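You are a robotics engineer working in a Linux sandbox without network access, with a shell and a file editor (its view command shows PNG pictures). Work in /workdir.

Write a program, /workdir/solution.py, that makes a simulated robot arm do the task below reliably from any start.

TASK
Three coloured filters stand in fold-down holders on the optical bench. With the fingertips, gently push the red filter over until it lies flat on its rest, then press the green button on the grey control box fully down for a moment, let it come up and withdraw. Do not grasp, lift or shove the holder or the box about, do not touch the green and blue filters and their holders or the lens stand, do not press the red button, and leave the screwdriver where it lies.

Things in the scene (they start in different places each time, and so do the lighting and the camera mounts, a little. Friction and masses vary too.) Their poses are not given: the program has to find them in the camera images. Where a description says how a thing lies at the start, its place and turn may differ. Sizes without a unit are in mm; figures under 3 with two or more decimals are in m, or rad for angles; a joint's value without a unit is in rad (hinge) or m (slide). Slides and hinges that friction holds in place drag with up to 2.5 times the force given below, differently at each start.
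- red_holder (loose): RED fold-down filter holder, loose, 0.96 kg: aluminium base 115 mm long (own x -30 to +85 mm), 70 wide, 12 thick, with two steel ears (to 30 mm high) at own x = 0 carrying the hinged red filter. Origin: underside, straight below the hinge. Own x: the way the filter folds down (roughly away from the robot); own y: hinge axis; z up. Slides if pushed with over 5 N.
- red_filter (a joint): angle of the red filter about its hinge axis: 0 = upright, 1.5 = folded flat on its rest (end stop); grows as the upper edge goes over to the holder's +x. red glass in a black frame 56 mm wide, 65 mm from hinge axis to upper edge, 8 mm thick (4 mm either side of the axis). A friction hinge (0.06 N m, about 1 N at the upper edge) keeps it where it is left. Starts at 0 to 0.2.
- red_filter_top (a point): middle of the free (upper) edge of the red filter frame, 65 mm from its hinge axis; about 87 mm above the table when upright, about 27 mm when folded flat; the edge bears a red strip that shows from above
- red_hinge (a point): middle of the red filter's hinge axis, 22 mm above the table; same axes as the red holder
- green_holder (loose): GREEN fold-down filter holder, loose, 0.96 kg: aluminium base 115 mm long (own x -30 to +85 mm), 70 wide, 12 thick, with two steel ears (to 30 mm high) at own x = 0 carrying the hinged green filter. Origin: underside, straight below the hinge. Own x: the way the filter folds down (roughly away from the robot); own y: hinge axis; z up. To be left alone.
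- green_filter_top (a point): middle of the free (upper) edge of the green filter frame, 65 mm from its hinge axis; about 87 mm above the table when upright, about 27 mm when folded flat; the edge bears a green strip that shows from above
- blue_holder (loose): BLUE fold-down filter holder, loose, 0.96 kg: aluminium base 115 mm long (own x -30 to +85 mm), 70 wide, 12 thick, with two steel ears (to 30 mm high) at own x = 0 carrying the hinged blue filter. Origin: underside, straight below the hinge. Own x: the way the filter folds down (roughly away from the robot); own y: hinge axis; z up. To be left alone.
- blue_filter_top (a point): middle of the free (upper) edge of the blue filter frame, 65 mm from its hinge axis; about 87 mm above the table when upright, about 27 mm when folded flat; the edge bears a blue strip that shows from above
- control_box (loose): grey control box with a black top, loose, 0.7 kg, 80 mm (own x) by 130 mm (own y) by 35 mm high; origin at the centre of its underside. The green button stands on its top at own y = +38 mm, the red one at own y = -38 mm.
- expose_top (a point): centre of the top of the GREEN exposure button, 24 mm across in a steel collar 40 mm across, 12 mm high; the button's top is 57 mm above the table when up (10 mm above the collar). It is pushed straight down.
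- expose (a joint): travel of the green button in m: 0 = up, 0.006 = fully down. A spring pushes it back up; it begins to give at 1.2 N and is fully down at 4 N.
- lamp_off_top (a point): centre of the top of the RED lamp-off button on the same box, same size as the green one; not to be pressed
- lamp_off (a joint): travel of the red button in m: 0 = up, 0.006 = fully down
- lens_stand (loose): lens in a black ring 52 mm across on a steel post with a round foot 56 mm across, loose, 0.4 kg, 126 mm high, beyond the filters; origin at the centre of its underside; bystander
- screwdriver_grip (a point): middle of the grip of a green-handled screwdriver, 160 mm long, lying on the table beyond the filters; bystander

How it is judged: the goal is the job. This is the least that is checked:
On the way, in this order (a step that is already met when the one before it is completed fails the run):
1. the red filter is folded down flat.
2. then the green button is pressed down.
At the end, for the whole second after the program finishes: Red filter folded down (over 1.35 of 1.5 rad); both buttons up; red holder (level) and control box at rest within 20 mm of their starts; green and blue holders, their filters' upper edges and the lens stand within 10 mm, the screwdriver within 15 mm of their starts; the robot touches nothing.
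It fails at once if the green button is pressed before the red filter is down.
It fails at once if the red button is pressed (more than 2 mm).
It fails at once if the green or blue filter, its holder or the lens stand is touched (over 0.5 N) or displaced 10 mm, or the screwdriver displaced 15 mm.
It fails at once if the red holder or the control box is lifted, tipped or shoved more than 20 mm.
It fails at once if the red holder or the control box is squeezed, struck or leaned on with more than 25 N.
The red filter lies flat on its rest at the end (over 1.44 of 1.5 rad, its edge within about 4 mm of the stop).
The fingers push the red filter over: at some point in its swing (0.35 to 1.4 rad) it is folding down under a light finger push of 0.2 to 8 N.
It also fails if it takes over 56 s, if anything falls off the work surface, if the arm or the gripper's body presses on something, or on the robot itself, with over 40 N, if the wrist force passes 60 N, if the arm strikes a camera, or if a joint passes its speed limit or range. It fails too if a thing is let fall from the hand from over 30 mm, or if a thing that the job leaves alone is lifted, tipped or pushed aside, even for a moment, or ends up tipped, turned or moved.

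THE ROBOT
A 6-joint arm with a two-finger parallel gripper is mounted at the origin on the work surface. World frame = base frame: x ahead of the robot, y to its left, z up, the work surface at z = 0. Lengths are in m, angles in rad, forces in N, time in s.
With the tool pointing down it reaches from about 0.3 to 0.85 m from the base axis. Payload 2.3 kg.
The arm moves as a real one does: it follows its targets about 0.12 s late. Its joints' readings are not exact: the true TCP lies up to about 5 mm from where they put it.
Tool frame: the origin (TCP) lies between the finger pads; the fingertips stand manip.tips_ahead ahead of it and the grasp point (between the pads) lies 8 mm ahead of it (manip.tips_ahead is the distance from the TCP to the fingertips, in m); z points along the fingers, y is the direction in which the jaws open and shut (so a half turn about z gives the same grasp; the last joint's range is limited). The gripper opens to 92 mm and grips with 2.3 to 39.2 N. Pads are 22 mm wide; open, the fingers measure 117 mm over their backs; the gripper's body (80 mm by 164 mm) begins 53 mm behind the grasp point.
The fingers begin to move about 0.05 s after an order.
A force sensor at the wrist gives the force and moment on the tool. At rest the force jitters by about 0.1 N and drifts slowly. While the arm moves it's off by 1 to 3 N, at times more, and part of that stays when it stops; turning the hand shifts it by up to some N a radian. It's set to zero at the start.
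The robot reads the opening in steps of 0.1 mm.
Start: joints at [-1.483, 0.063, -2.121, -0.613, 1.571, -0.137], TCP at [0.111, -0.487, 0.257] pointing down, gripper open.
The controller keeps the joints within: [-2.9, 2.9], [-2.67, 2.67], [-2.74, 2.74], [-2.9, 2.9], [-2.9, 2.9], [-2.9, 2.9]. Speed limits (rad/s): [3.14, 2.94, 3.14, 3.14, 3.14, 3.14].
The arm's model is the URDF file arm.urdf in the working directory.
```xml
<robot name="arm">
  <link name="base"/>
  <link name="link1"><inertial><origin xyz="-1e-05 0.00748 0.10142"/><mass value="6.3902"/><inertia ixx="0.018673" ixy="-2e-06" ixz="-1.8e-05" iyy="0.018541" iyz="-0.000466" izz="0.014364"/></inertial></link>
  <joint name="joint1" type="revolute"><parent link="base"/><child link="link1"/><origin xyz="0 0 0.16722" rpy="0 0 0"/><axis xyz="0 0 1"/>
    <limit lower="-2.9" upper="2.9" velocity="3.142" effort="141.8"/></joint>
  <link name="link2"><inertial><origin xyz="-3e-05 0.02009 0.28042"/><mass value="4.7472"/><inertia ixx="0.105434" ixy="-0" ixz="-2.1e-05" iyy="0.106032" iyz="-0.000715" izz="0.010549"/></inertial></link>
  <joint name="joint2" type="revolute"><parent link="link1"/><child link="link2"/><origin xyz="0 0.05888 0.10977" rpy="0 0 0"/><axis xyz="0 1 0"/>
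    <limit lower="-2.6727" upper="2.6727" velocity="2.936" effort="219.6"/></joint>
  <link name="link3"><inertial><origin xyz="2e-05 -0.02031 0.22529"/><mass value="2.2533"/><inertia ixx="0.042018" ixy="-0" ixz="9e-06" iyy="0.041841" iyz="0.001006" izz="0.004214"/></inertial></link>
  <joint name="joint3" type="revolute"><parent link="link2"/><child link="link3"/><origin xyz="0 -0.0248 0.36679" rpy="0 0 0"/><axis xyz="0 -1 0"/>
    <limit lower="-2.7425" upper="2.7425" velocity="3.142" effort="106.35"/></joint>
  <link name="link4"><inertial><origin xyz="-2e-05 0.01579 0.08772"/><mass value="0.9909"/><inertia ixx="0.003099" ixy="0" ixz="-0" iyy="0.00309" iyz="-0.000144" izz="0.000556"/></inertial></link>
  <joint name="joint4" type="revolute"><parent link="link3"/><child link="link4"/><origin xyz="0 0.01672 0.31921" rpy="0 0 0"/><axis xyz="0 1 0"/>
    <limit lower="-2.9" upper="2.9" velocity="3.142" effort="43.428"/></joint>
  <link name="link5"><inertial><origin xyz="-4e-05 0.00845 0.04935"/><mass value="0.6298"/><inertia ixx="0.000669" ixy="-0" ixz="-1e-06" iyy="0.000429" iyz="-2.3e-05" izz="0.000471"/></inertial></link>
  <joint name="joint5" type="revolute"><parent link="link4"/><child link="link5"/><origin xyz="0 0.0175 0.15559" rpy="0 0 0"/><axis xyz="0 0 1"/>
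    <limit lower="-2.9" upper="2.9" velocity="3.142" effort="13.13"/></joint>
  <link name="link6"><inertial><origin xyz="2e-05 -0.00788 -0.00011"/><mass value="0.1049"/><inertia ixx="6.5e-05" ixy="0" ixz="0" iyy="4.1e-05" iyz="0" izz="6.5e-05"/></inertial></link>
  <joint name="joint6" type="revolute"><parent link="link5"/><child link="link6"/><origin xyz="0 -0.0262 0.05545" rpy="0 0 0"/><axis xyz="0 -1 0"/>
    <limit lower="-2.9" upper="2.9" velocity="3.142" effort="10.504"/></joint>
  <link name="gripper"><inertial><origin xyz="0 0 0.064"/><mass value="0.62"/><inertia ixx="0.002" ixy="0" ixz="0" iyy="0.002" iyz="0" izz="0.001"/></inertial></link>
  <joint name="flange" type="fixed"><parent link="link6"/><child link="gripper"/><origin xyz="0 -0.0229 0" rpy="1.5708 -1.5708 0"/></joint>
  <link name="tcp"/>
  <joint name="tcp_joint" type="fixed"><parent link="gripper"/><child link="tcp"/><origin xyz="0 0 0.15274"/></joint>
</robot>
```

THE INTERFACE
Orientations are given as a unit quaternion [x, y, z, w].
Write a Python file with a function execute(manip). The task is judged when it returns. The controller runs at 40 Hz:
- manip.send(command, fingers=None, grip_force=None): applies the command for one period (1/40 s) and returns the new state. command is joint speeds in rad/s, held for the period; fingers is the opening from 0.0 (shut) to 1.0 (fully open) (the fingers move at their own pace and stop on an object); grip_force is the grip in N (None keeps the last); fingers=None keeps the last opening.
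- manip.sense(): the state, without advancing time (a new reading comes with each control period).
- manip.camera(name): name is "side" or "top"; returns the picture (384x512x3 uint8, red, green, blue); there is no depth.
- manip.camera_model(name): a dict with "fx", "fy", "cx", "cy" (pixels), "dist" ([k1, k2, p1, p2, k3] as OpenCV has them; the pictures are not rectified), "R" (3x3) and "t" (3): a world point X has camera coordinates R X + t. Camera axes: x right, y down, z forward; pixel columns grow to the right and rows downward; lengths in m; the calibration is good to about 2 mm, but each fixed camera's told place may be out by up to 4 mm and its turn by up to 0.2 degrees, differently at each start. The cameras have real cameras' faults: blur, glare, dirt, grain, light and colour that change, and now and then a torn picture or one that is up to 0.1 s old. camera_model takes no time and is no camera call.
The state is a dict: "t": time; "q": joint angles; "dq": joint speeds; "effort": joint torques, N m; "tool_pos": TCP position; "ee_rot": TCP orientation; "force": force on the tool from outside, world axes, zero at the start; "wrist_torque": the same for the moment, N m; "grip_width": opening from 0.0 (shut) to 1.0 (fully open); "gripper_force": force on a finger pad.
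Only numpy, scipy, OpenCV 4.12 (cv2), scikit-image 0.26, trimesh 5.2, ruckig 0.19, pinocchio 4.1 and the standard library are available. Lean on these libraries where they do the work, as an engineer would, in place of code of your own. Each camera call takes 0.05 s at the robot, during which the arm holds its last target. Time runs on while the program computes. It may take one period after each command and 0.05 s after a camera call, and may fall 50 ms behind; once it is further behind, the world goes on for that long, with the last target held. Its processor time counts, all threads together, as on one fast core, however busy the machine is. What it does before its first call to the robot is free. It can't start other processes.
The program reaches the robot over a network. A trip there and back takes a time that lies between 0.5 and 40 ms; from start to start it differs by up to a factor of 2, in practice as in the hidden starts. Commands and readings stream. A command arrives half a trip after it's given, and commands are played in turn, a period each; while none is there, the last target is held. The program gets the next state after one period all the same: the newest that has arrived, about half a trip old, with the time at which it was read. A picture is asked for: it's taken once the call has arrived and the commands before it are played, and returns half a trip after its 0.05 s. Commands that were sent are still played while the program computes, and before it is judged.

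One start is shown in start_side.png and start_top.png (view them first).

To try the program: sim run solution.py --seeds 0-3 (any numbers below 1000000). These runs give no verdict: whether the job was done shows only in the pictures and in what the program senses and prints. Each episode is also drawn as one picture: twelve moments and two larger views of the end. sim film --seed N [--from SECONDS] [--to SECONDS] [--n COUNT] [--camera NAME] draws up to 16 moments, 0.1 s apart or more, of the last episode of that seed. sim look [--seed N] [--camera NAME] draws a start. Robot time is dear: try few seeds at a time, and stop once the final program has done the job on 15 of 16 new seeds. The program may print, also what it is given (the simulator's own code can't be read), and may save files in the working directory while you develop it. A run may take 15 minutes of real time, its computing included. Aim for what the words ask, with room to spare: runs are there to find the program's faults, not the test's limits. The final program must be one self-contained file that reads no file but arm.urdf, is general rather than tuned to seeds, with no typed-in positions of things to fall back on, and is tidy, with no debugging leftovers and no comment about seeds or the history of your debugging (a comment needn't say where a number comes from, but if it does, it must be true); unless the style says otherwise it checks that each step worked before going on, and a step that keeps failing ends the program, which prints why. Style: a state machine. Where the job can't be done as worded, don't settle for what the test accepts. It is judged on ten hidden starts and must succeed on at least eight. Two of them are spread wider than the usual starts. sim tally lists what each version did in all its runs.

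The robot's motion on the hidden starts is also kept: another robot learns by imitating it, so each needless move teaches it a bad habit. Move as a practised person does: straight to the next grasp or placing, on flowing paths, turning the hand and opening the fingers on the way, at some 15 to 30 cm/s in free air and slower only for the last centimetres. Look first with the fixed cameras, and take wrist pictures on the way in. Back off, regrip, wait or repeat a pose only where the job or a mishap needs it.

View /workdir/start_side.png

View /workdir/start_top.png

```bash
cd /workdir; ls -la; cat arm.urdf | head -60; sim --help; nproc
```

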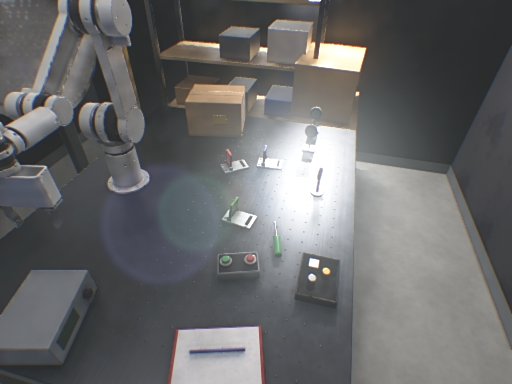

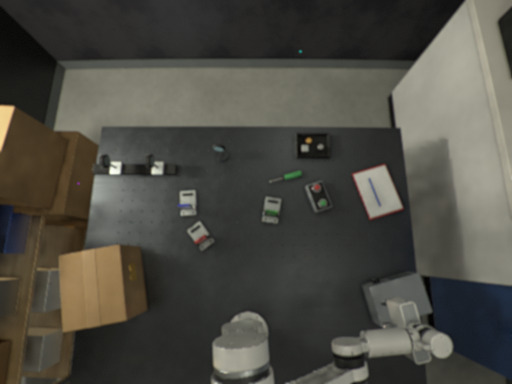

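```text
total 428
drwxr-xr-x  3 agent agent   4096 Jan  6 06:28 .
drwxr-xr-x 23 root  root    4096 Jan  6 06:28 ..
-rw-r--r--  1 agent agent   3055 Jan  1  1970 arm.urdf
drwxr-xr-x  2 agent agent   4096 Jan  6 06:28 pics
-rw-r--r--  1 agent agent 205168 Jan  1  1970 start_side.png
-rw-r--r--  1 agent agent 211521 Jan  1  1970 start_top.png
<robot name="arm">
  <link name="base"/>
  <link name="link1"><inertial><origin xyz="-1e-05 0.00748 0.10142"/><mass value="6.3902"/><inertia ixx="0.018673" ixy="-2e-06" ixz="-1.8e-05" iyy="0.018541" iyz="-0.000466" izz="0.014364"/></inertial></link>
  <joint name="joint1" type="revolute"><parent link="base"/><child link="link1"/><origin xyz="0 0 0.16722" rpy="0 0 0"/><axis xyz="0 0 1"/>
    <limit lower="-2.9" upper="2.9" velocity="3.142" effort="141.8"/></joint>
  <link name="link2"><inertial><origin xyz="-3e-05 0.02009 0.28042"/><mass value="4.7472"/><inertia ixx="0.105434" ixy="-0" ixz="-2.1e-05" iyy="0.106032" iyz="-0.000715" izz="0.010549"/></inertial></link>
  <joint name="joint2" type="revolute"><parent link="link1"/><child link="link2"/><origin xyz="0 0.05888 0.10977" rpy="0 0 0"/><axis xyz="0 1 0"/>
    <limit lower="-2.6727" upper="2.6727" velocity="2.936" effort="219.6"/></joint>
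  <link name="link3"><inertial><origin xyz="2e-05 -0.02031 0.22529"/><mass value="2.2533"/><inertia ixx="0.042018" ixy="-0" ixz="9e-06" iyy="0.041841" iyz="0.001006" izz="0.004214"/></inertial></link>
  <joint name="joint3" type="revolute"><parent link="link2"/><child link="link3"/><origin xyz="0 -0.0248 0.36679" rpy="0 0 0"/><axis xyz="0 -1 0"/>
    <limit lower="-2.7425" upper="2.7425" velocity="3.142" effort="106.35"/></joint>
  <link name="link4"><inertial><origin xyz="-2e-05 0.01579 0.08772"/><mass value="0.9909"/><inertia ixx="0.003099" ixy="0" ixz="-0" iyy="0.00309" iyz="-0.000144" izz="0.000556"/></inertial></link>
  <joint name="joint4" type="revolute"><parent link="link3"/><child link="link4"/><origin xyz="0 0.01672 0.31921" rpy="0 0 0"/><axis xyz="0 1 0"/>
    <limit lower="-2.9" upper="2.9" velocity="3.142" effort="43.428"/></joint>
  <link name="link5"><inertial><origin xyz="-4e-05 0.00845 0.04935"/><mass value="0.6298"/><inertia ixx="0.000669" ixy="-0" ixz="-1e-06" iyy="0.000429" iyz="-2.3e-05" izz="0.000471"/></inertial></link>
  <joint name="joint5" type="revolute"><parent link="link4"/><child link="link5"/><origin xyz="0 0.0175 0.15559" rpy="0 0 0"/><axis xyz="0 0 1"/>
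    <limit lower="-2.9" upper="2.9" velocity="3.142" effort="13.13"/></joint>
  <link name="link6"><inertial><origin xyz="2e-05 -0.00788 -0.00011"/><mass value="0.1049"/><inertia ixx="6.5e-05" ixy="0" ixz="0" iyy="4.1e-05" iyz="0" izz="6.5e-05"/></inertial></link>
  <joint name="joint6" type="revolute"><parent link="link5"/><child link="link6"/><origin xyz="0 -0.0262 0.05545" rpy="0 0 0"/><axis xyz="0 -1 0"/>
    <limit lower="-2.9" upper="2.9" velocity="3.142" effort="10.504"/></joint>
  <link name="gripper"><inertial><origin xyz="0 0 0.064"/><mass value="0.62"/><inertia ixx="0.002" ixy="0" ixz="0" iyy="0.002" iyz="0" izz="0.001"/></inertial></link>
  <joint name="flange" type="fixed"><parent link="link6"/><child link="gripper"/><origin xyz="0 -0.0229 0" rpy="1.5708 -1.5708 0"/></joint>
  <link name="tcp"/>
  <joint name="tcp_joint" type="fixed"><parent link="gripper"/><child link="tcp"/><origin xyz="0 0 0.15274"/></joint>
</robot>usage: sim [-h] {run,look,film,tally} ...

positional arguments:
  {run,look,film,tally}

options:
  -h, --help            show this help message and exit
4
```

```bash
cd /workdir; ls pics; for c in run look film tally; do sim $c --help; done; python3 -c "
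import cv2
for n,(x0,y0,x1,y1) in dict(side=(200,120,360,300),top=(170,130,350,270)).items():
    im=cv2.imread(f'start_{n}.png'); print(im.shape); cv2.imwrite(f'/tmp/z_{n}.png',cv2.resize(im[y0:y1,x0:x1],None,fx=6,fy=6,interpolation=cv2.INTER_CUBIC))"
```

View /tmp/z_side.png

View /tmp/z_top.png

```text
usage: sim run [-h] [--seeds SEEDS] [--film] program

positional arguments:
  program

options:
  -h, --help     show this help message and exit
  --seeds SEEDS
  --film
usage: sim look [-h] [--seed SEED] [--camera CAMERA]

options:
  -h, --help       show this help message and exit
  --seed SEED
  --camera CAMERA
usage: sim film [-h] [--seed SEED] [--from START] [--to STOP] [--n N]
                [--camera CAMERA]

options:
  -h, --help       show this help message and exit
  --seed SEED
  --from START
  --to STOP
  --n N
  --camera CAMERA
usage: sim tally [-h] [program]

positional arguments:
  program

options:
  -h, --help  show this help message and exit
(384, 512, 3)
(384, 512, 3)
```

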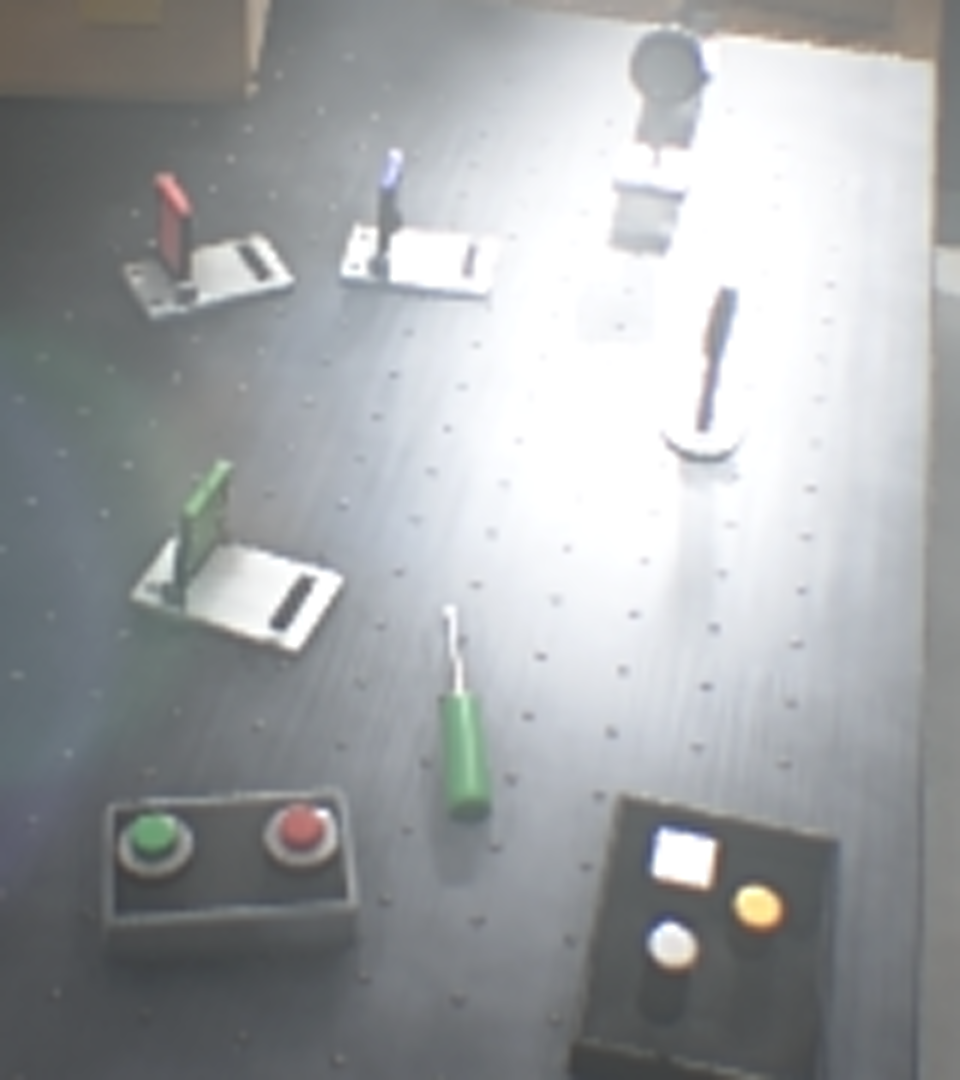

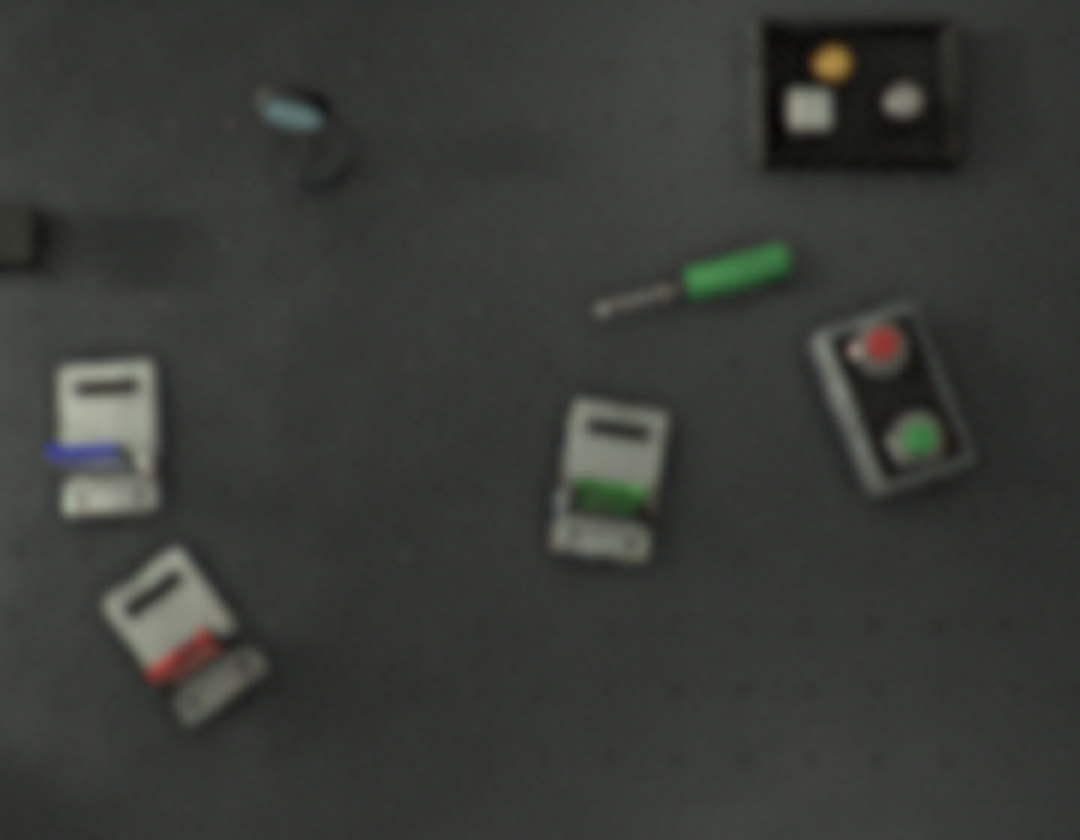

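```bash
cd /workdir; mkdir -p data; cat > capture.py <<'E'
import numpy as np, pickle, time, os, glob
def execute(manip):
    d={'top':[], 'side':[]}
    for i in range(4):
        for n in d: d[n].append(manip.camera(n))
    d['models']={n:manip.camera_model(n) for n in ('top','side')}
    d['state']=manip.sense()
    k=len(glob.glob('/workdir/data/c*.pkl'))
    name='/workdir/data/c%.6f.pkl'%np.array(d['models']['top']['t'])[0]
    pickle.dump(d,open(name,'wb'))
    print(name, manip.tips_ahead, d['models'], d['state'], [a for a in dir(manip) if not a.startswith('_')])
E
time sim run capture.py --seeds 0-3; time sim look --seed 5; ls data pics
```

```text
seed 0: ran (1.81 s, 0.07 s of it while the program computed)
  peaks (forces smoothed over 0.04 s; joint_speed as a share of its limit): {'wrist_N': 0.02, 'joint_speed': 0.0}
  printed:
    /workdir/data/c-0.027215.pkl 0.019 {'top': {'fx': 266.74285714285713, 'fy': 266.74285714285713, 'cx': 257.7857142857143, 'cy': 198.35714285714286, 'dist': array([-0.0317,  0.    ,  0.    ,  0.    ,  0.    ]), 'R': array([[-0.02317099, -0.99972921, -0.00214574],
           [-0.97523862,  0.02307544, -0.21994808],
           [ 0.21993804, -0.0030038 , -0.97550922]]), 't': array([-0.02721525,  0.58409938,  1.09138232])}, 'side': {'fx': 312.232, 'fy': 311.79200000000003, 'cx': 260.212, 'cy': 192.116, 'dist': array([-0.05142,  0.05872, -0.00047,  0.00085, -0.01933]), 'R': array([[ 0.968729  ,  0.24795824,  0.00899124],
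           [ 0.16170512, -0.60343913, -0.780841  ],
           [-0.1881903 ,  0.75787725, -0.6246651 ]]), 't': array([-0.55581488, -0.05517902,  1.32512328])}} {'t': 0.5083, 'q': array([-1.48298703,  0.06394999, -2.12071582, -0.61255204,  1.57081096,
           -0.13697889]), 'dq': array([ 0.00035306,  0.00100661,  0.00167199,  0.00077178, -0.00015349,
            0.00167297]), 'effort': array([-1.95624389e-02, -1.56263622e+01,  1.57452079e+01, -3.70019700e+00,
           -1.03936628e-02, -2.35369025e-02]), 'tool_pos': array([ 0.11146223, -0.48724683,  0.25703632]), 'ee_rot': array([ 7.81952472e-01, -6.23337708e-01, -4.48895159e-04, -4.82140200e-04]), 'force': array([-0.06565959,  0.04519978, -0.12691382]), 'wrist_torque': array([-9.50164244e-05, -4.61430407e-03, -3.88253166e-03]), 'gripper_force': 0.0, 'grip_width': 0.9996732737965585} ['PlanningError', 'camera', 'camera_model', 'send', 'sense', 'tips_ahead']
seed 1: ran (1.72 s)
  peaks (forces smoothed over 0.04 s; joint_speed as a share of its limit): {'wrist_N': 0.02, 'joint_speed': 0.0}
  printed:
    /workdir/data/c-0.004908.pkl 0.019 {'top': {'fx': 266.74285714285713, 'fy': 266.74285714285713, 'cx': 257.7857142857143, 'cy': 198.35714285714286, 'dist': array([-0.0317,  0.    ,  0.    ,  0.    ,  0.    ]), 'R': array([[-3.90996518e-02, -9.99198798e-01, -8.54274601e-03],
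           [-9.73023688e-01,  4.00179299e-02, -2.27207983e-01],
           [ 2.27367807e-01, -5.71458800e-04, -9.73808787e-01]]), 't': array([-0.0049079 ,  0.58279191,  1.11247815])}, 'side': {'fx': 312.232, 'fy': 311.79200000000003, 'cx': 260.212, 'cy': 192.116, 'dist': array([-0.05142,  0.05872, -0.00047,  0.00085, -0.01933]), 'R': array([[ 0.9737595 ,  0.22657875, -0.0213189 ],
           [ 0.12757549, -0.62103935, -0.77332698],
           [-0.18845934,  0.75031473, -0.63364886]]), 't': array([-0.55763944, -0.02970185,  1.32361191])}} {'t': 0.425, 'q': array([-1.48302088,  0.06391528, -2.12074205, -0.61259604,  1.57077754,
           -0.13696768]), 'dq': array([ 0.00054533,  0.00106461,  0.00010942,  0.00056378, -0.00137797,
            0.0023332 ]), 'effort': array([ 1.53393190e-02, -1.56333301e+01,  1.61038664e+01, -3.71301071e+00,
           -9.19536374e-03,  9.32760885e-03]), 'tool_pos': array([ 0.11143897, -0.48725066,  0.25705041]), 'ee_rot': array([ 7.81938450e-01, -6.23355324e-01, -4.42901887e-04, -4.51617353e-04]), 'force': array([-0.01951803,  0.04473406, -0.07904441]), 'wrist_torque': array([-0.00393767,  0.00150724, -0.00643621]), 'gripper_force': 0.0, 'grip_width': 0.9996732737965585} ['PlanningError', 'camera', 'camera_model', 'send', 'sense', 'tips_ahead']
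seed 2: ran (1.73 s)
  peaks (forces smoothed over 0.04 s; joint_speed as a share of its limit): {'wrist_N': 0.02, 'joint_speed': 0.0}
  printed:
    /workdir/data/c0.018477.pkl 0.019 {'top': {'fx': 266.74285714285713, 'fy': 266.74285714285713, 'cx': 257.7857142857143, 'cy': 198.35714285714286, 'dist': array([-0.0317,  0.    ,  0.    ,  0.    ,  0.    ]), 'R': array([[-0.09855476, -0.99512678,  0.00310568],
           [-0.97003255,  0.09537205, -0.22347486],
           [ 0.22208963, -0.02503713, -0.97470475]]), 't': array([0.01847699, 0.58720674, 1.115846  ])}, 'side': {'fx': 312.232, 'fy': 311.79200000000003, 'cx': 260.212, 'cy': 192.116, 'dist': array([-0.05142,  0.05872, -0.00047,  0.00085, -0.01933]), 'R': array([[ 0.97023831,  0.24190773,  0.01087533],
           [ 0.16680535, -0.63511344, -0.75419288],
           [-0.17553802,  0.73356088, -0.65656289]]), 't': array([-0.56387864, -0.07020786,  1.328233  ])}} {'t': 0.4333, 'q': array([-1.48302094,  0.06391612, -2.12082238, -0.61257326,  1.57082154,
           -0.13698928]), 'dq': array([-2.94641535e-04, -4.86067227e-04, -1.11051212e-03,  2.86742901e-06,
           -3.79299793e-05, -1.39364317e-03]), 'effort': array([-1.88268020e-03, -1.55715152e+01,  1.61380774e+01, -3.65950354e+00,
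           -2.92292257e-03,  1.54591303e-03]), 'tool_pos': array([ 0.11144466, -0.48721439,  0.2570073 ]), 'ee_rot': array([ 7.81945125e-01, -6.23346896e-01, -4.62800583e-04, -5.04436661e-04]), 'force': array([-0.0271172 , -0.0241761 , -0.02212322]), 'wrist_torque': array([ 0.00092331, -0.00177657, -0.00141188]), 'gripper_force': 0.0, 'grip_width': 0.9996732737965585} ['PlanningError', 'camera', 'camera_model', 'send', 'sense', 'tips_ahead']
seed 3: ran (1.82 s, 0.09 s of it while the program computed)
  peaks (forces smoothed over 0.04 s; joint_speed as a share of its limit): {'wrist_N': 0.02, 'joint_speed': 0.0}
  printed:
    /workdir/data/c-0.025822.pkl 0.019 {'top': {'fx': 266.74285714285713, 'fy': 266.74285714285713, 'cx': 257.7857142857143, 'cy': 198.35714285714286, 'dist': array([-0.0317,  0.    ,  0.    ,  0.    ,  0.    ]), 'R': array([[ 0.02292179, -0.99971303, -0.00696125],
           [-0.98088177, -0.02114296, -0.19345265],
           [ 0.19324995,  0.01126244, -0.98108492]]), 't': array([-0.02582194,  0.56590805,  1.13224098])}, 'side': {'fx': 312.232, 'fy': 311.79200000000003, 'cx': 260.212, 'cy': 192.116, 'dist': array([-0.05142,  0.05872, -0.00047,  0.00085, -0.01933]), 'R': array([[ 0.96899799,  0.24697221,  0.00690109],
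           [ 0.1611314 , -0.61053312, -0.77542632],
           [-0.18729541,  0.75249853, -0.63140034]]), 't': array([-0.54090581, -0.04889093,  1.30440275])}} {'t': 0.5167, 'q': array([-1.48296836,  0.0639383 , -2.12061721, -0.61252717,  1.57082068,
           -0.13701665]), 'dq': array([ 5.20064505e-04,  6.75747039e-05,  4.30442080e-03, -1.25307272e-03,
           -9.76641226e-04, -1.29945472e-03]), 'effort': array([  0.03611307, -15.64542613,  15.71783671,  -3.7154258 ,
             0.02960493,   0.02104938]), 'tool_pos': array([ 0.1114762 , -0.48727771,  0.25708339]), 'ee_rot': array([ 7.81970079e-01, -6.23315663e-01, -4.15921545e-04, -4.54557583e-04]), 'force': array([-0.1297491 , -0.23590048, -0.05798452]), 'wrist_torque': array([0.00310079, 0.00254054, 0.00194616]), 'gripper_force': 0.0, 'grip_width': 0.9996732737965585} ['PlanningError', 'camera', 'camera_model', 'send', 'sense', 'tips_ahead']
4 run
picture: /workdir/pics/look_1.png
data:
c-0.004908.pkl
c-0.025822.pkl
c-0.027215.pkl
c0.018477.pkl

pics:
look_1.png

real	0m40.504s
user	0m0.041s
sys	0m0.008s

real	0m4.149s
user	0m0.032s
sys	0m0.012s
```

```bash
cd /workdir; python3 -c "
import cv2;print(cv2.imread('pics/look_1.png').shape)"
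for s in $(seq 10 33); do for c in top side; do f=$(sim look --seed $s --camera $c | awk '{print $2}'); mv $f data/look_${s}_$c.png; done; done; python3 -c "
import cv2;print(cv2.imread('data/look_10_top.png').shape)"
```

View /workdir/pics/look_1.png

```text
(384, 512, 3)
(384, 512, 3)
```

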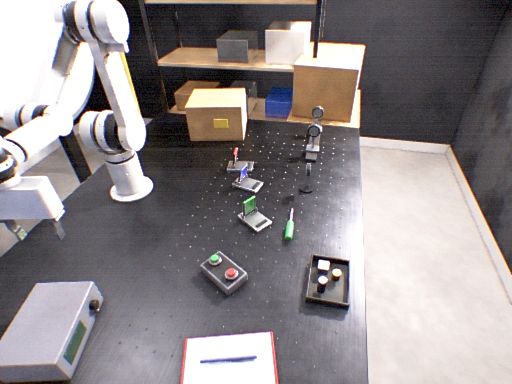

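```bash
cd /workdir; python3 -c "
import cv2,numpy as np
for n,(x0,y0,x1,y1) in dict(side=(180,120,340,320),top=(160,130,360,280)).items():
  for h in range(2):
    ims=[]
    for s in range(10+12*h,22+12*h):
        im=cv2.resize(cv2.imread(f'data/look_{s}_{n}.png')[y0:y1,x0:x1],None,fx=2.5,fy=2.5,interpolation=cv2.INTER_CUBIC)
        cv2.putText(im,str(s),(5,20),0,.7,(0,255,255),2); ims.append(im)
    cv2.imwrite(f'/tmp/m_{n}{h}.png',np.vstack([np.hstack(ims[i:i+4]) for i in range(0,12,4)]))"
```

View /tmp/m_top0.png

View /tmp/m_top1.png

View /tmp/m_side0.png

View /tmp/m_side1.png

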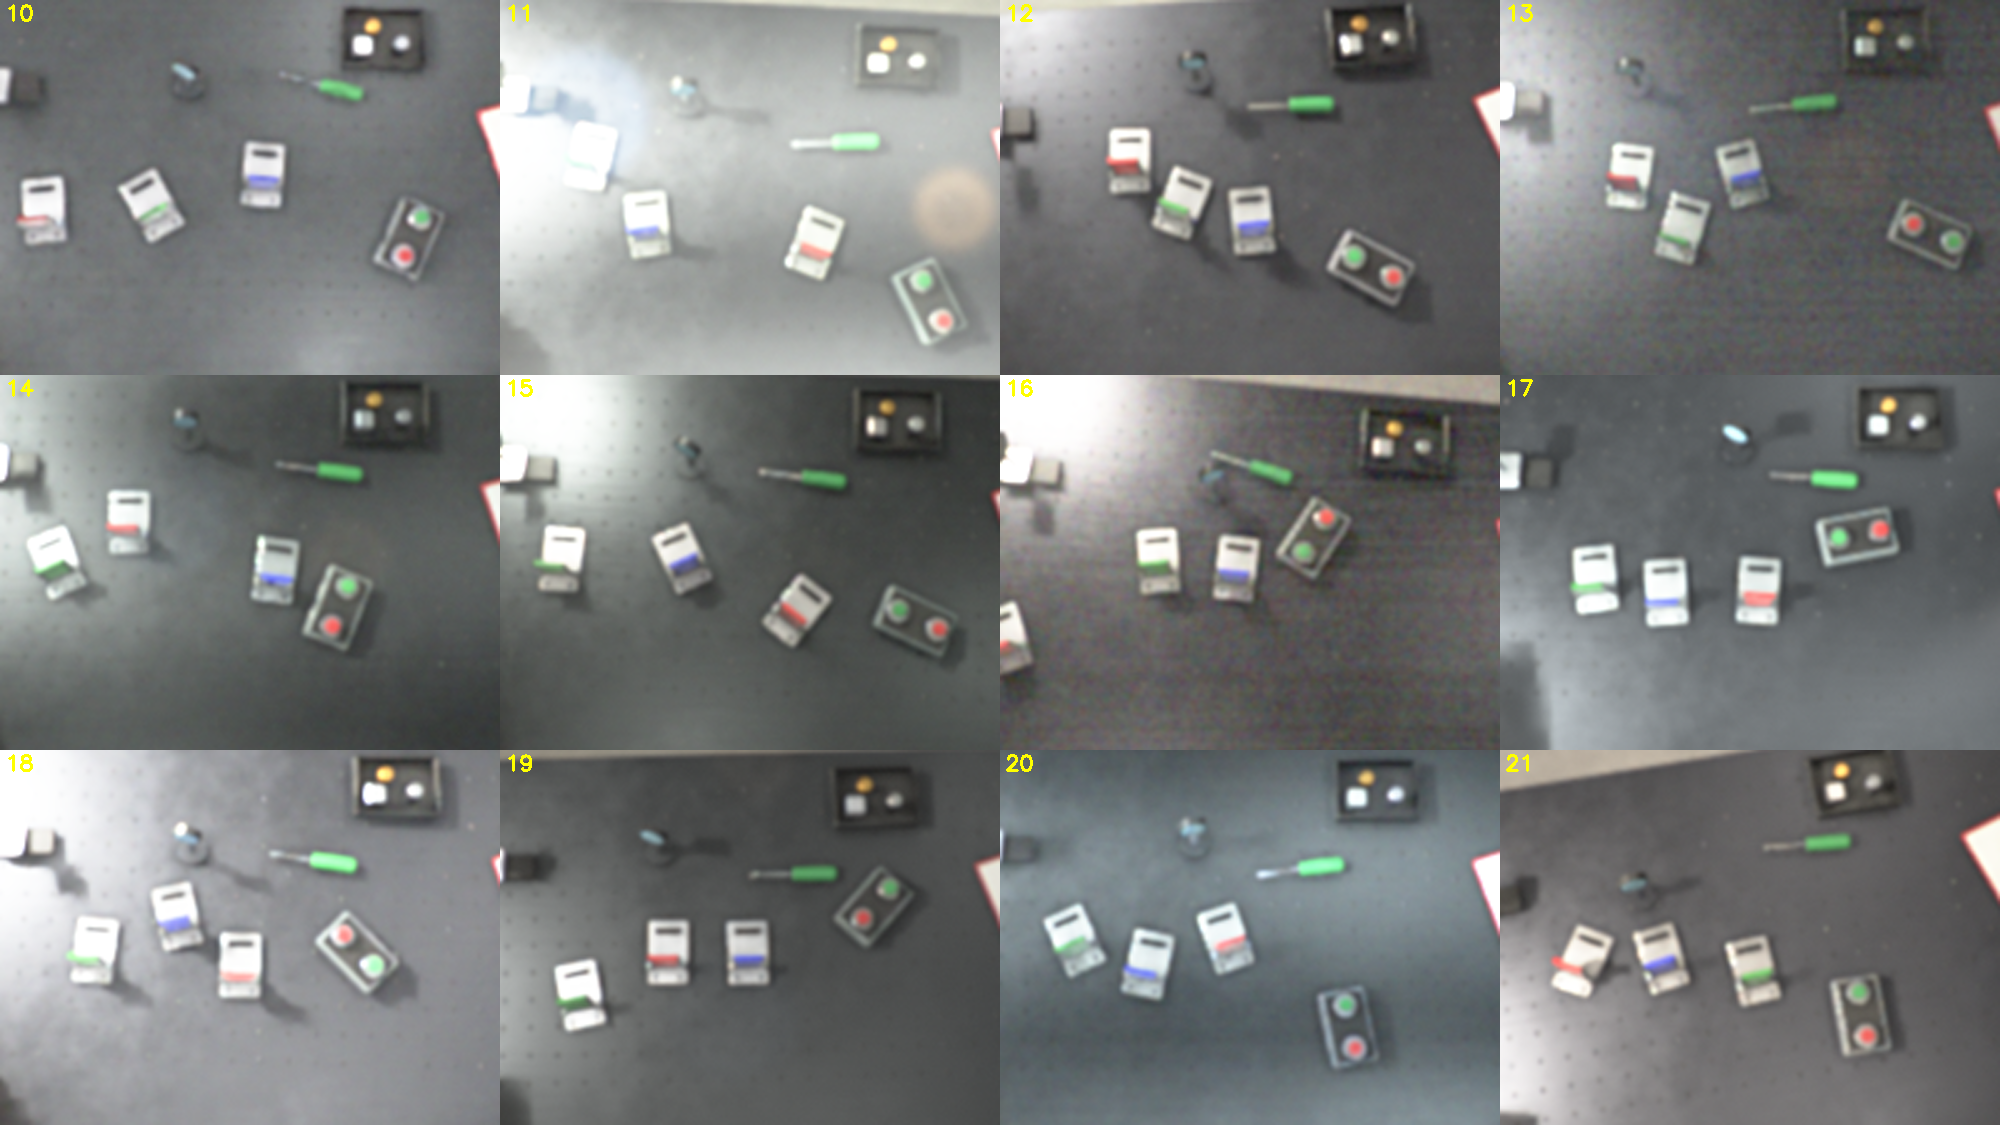

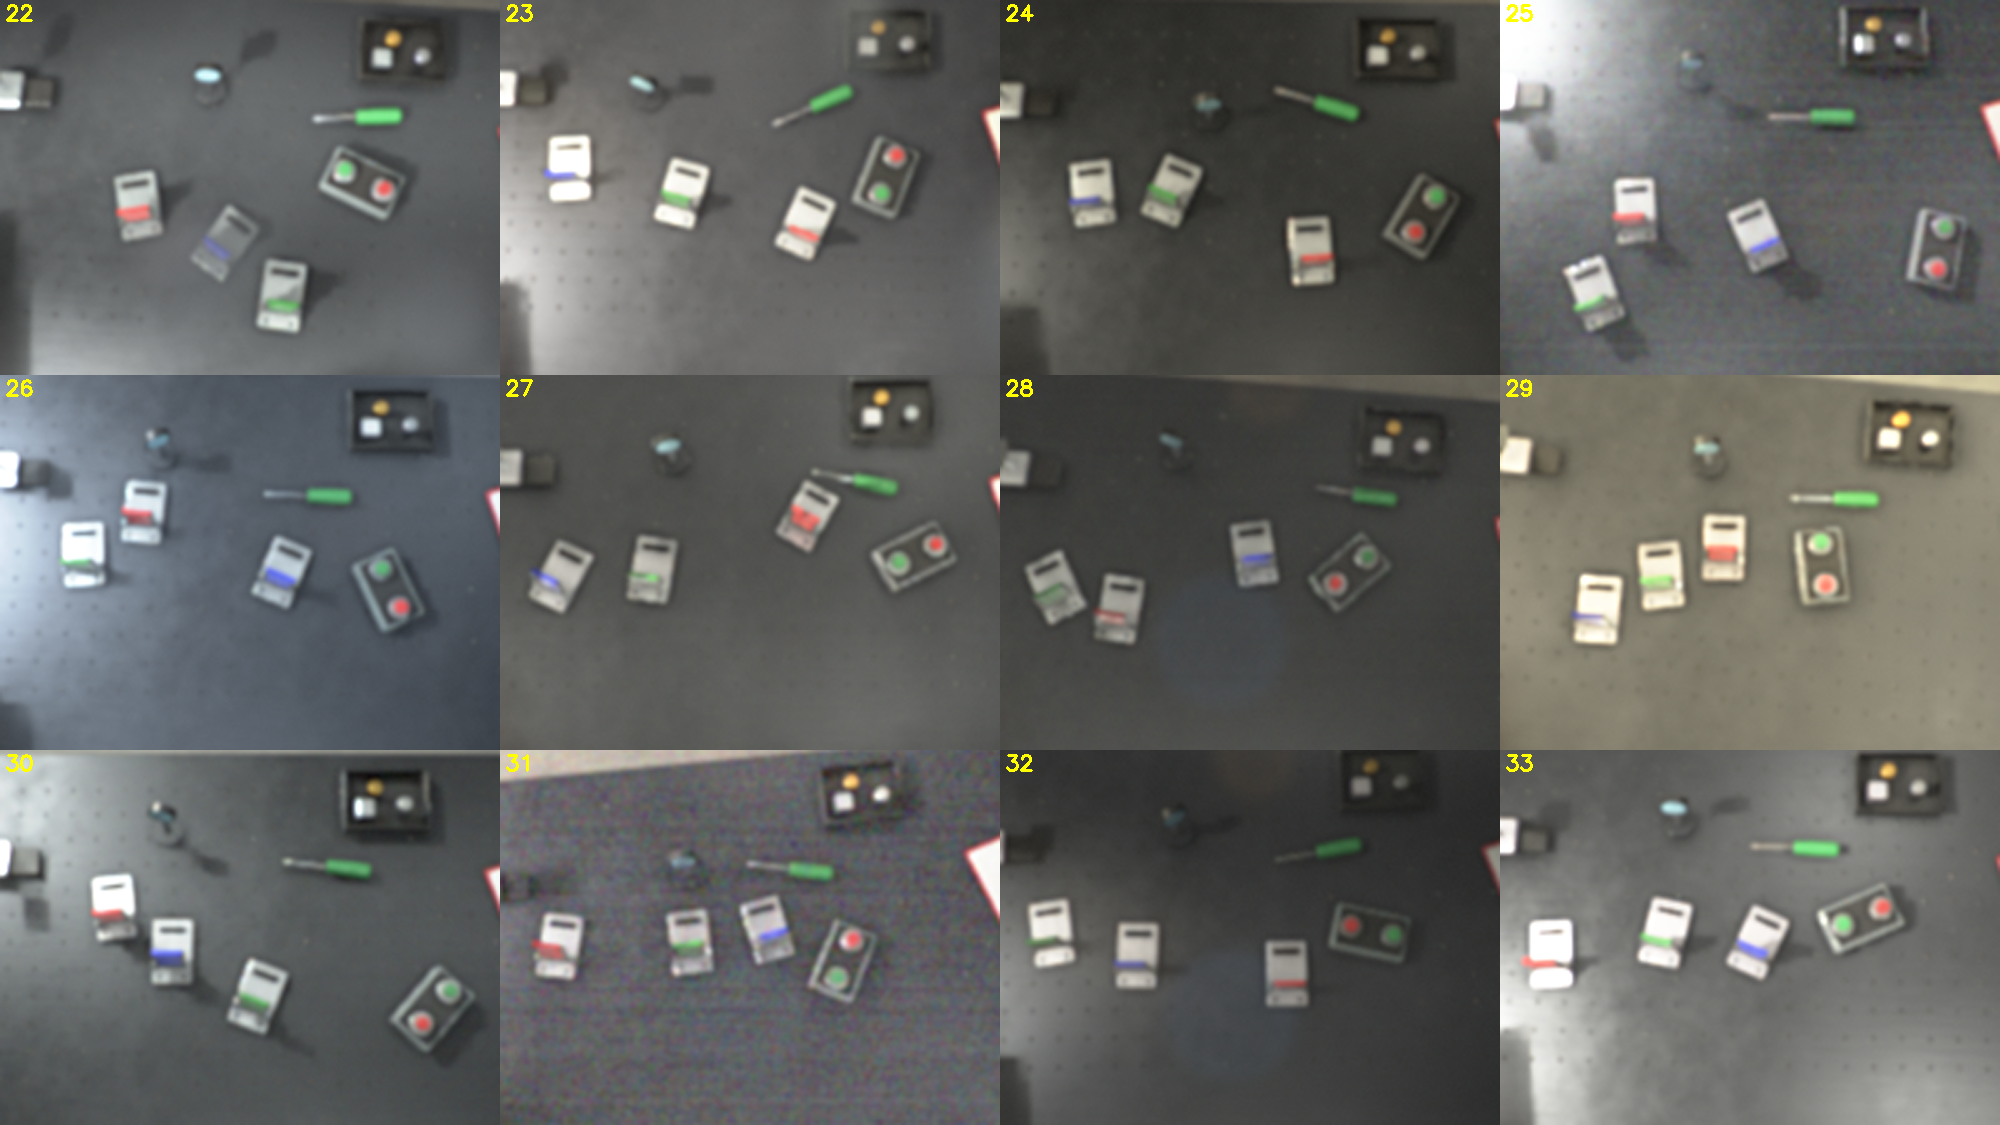

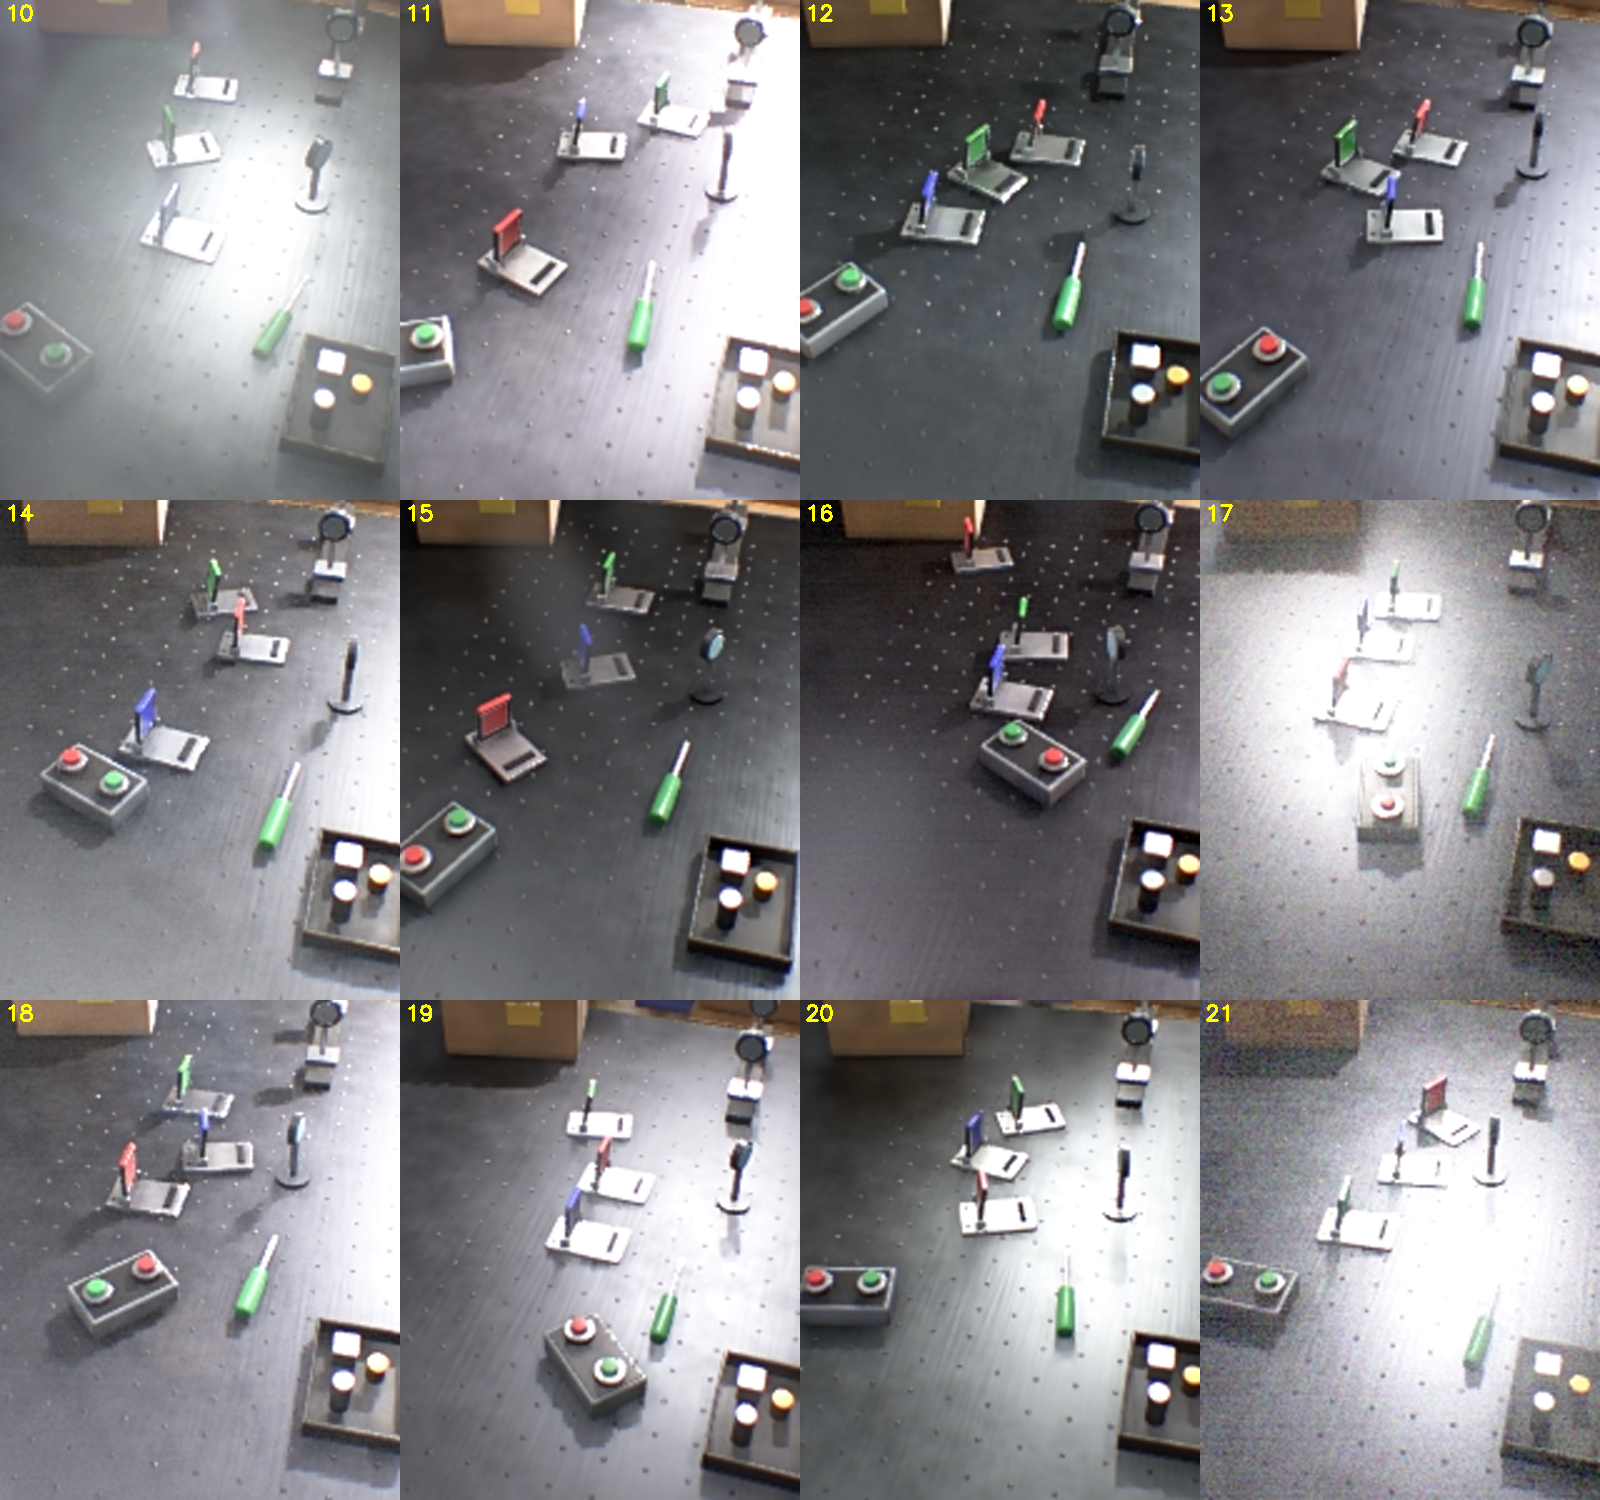

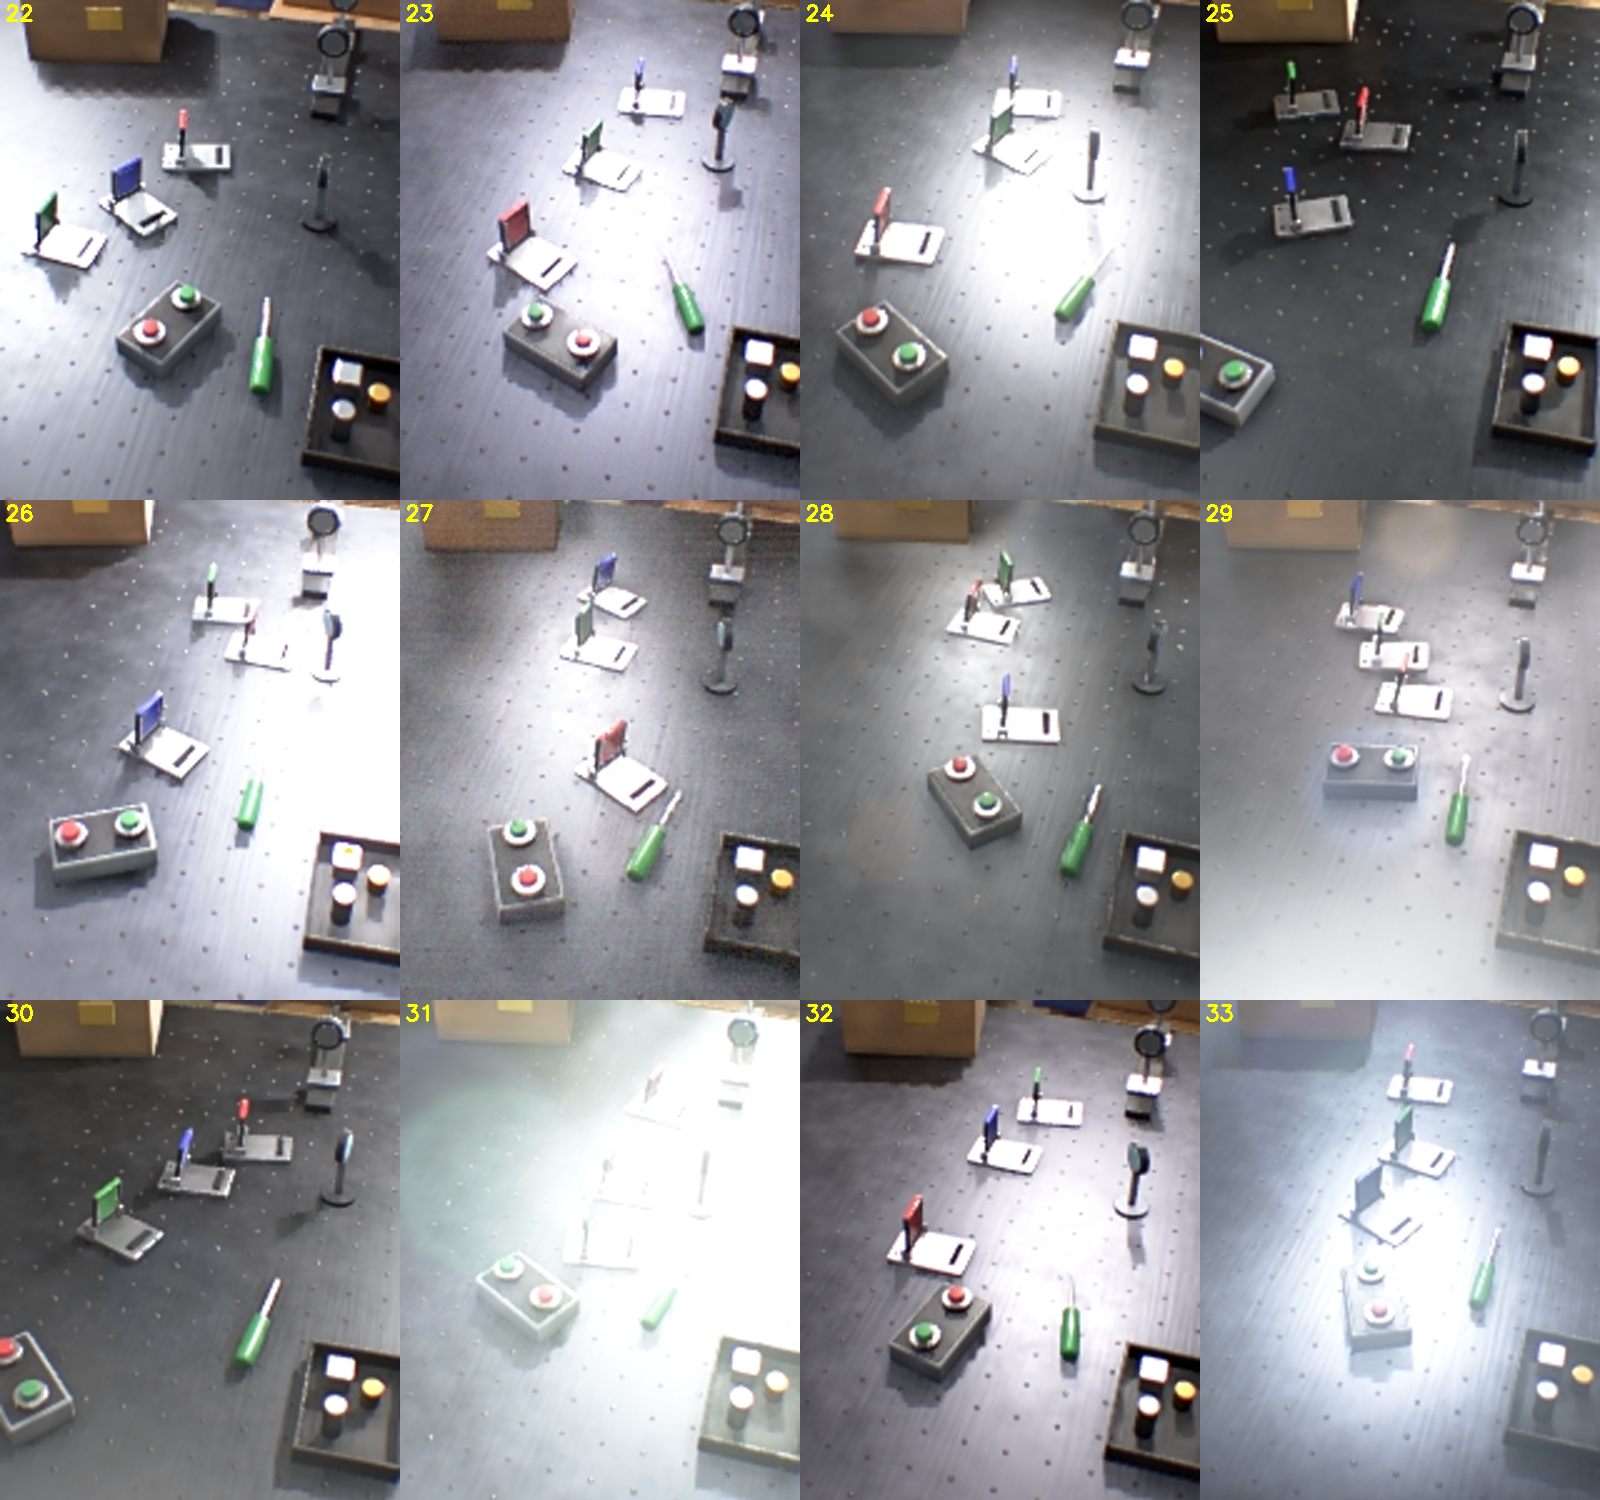

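```bash
cd /workdir; cat > capture.py <<'E'
import numpy as np, pickle
def execute(manip):
    d={'top':[], 'side':[]}
    for i in range(3):
        for n in d: d[n].append(manip.camera(n))
    d['models']={n:manip.camera_model(n) for n in ('top','side')}
    name='/workdir/data/c%.6f.pkl'%np.array(d['models']['top']['t'])[0]
    pickle.dump(d,open(name,'wb'))
    print(name)
E
cd data; mv c-0.027215.pkl s0.pkl; mv c-0.004908.pkl s1.pkl; mv c0.018477.pkl s2.pkl; mv c-0.025822.pkl s3.pkl; cd ..
cat > cap.sh <<'E'
sim run capture.py --seeds $1 | awk '/^seed/{s=$2; sub(":","",s)} /data\/c/{print "mv " $1 " /workdir/data/s" s ".pkl"}' | sh
E
sh cap.sh 10-19; sh cap.sh 21-22;  for s in 26 27 28 29 31 33 36 41 46; do sh cap.sh $s; done; ls data/*.pkl
```

```text
data/s0.pkl
data/s1.pkl
data/s10.pkl
data/s11.pkl
data/s12.pkl
data/s13.pkl
data/s14.pkl
data/s15.pkl
data/s16.pkl
data/s17.pkl
data/s18.pkl
data/s19.pkl
data/s2.pkl
data/s21.pkl
data/s22.pkl
data/s26.pkl
data/s27.pkl
data/s28.pkl
data/s29.pkl
data/s3.pkl
data/s31.pkl
data/s33.pkl
data/s36.pkl
data/s41.pkl
data/s46.pkl
```

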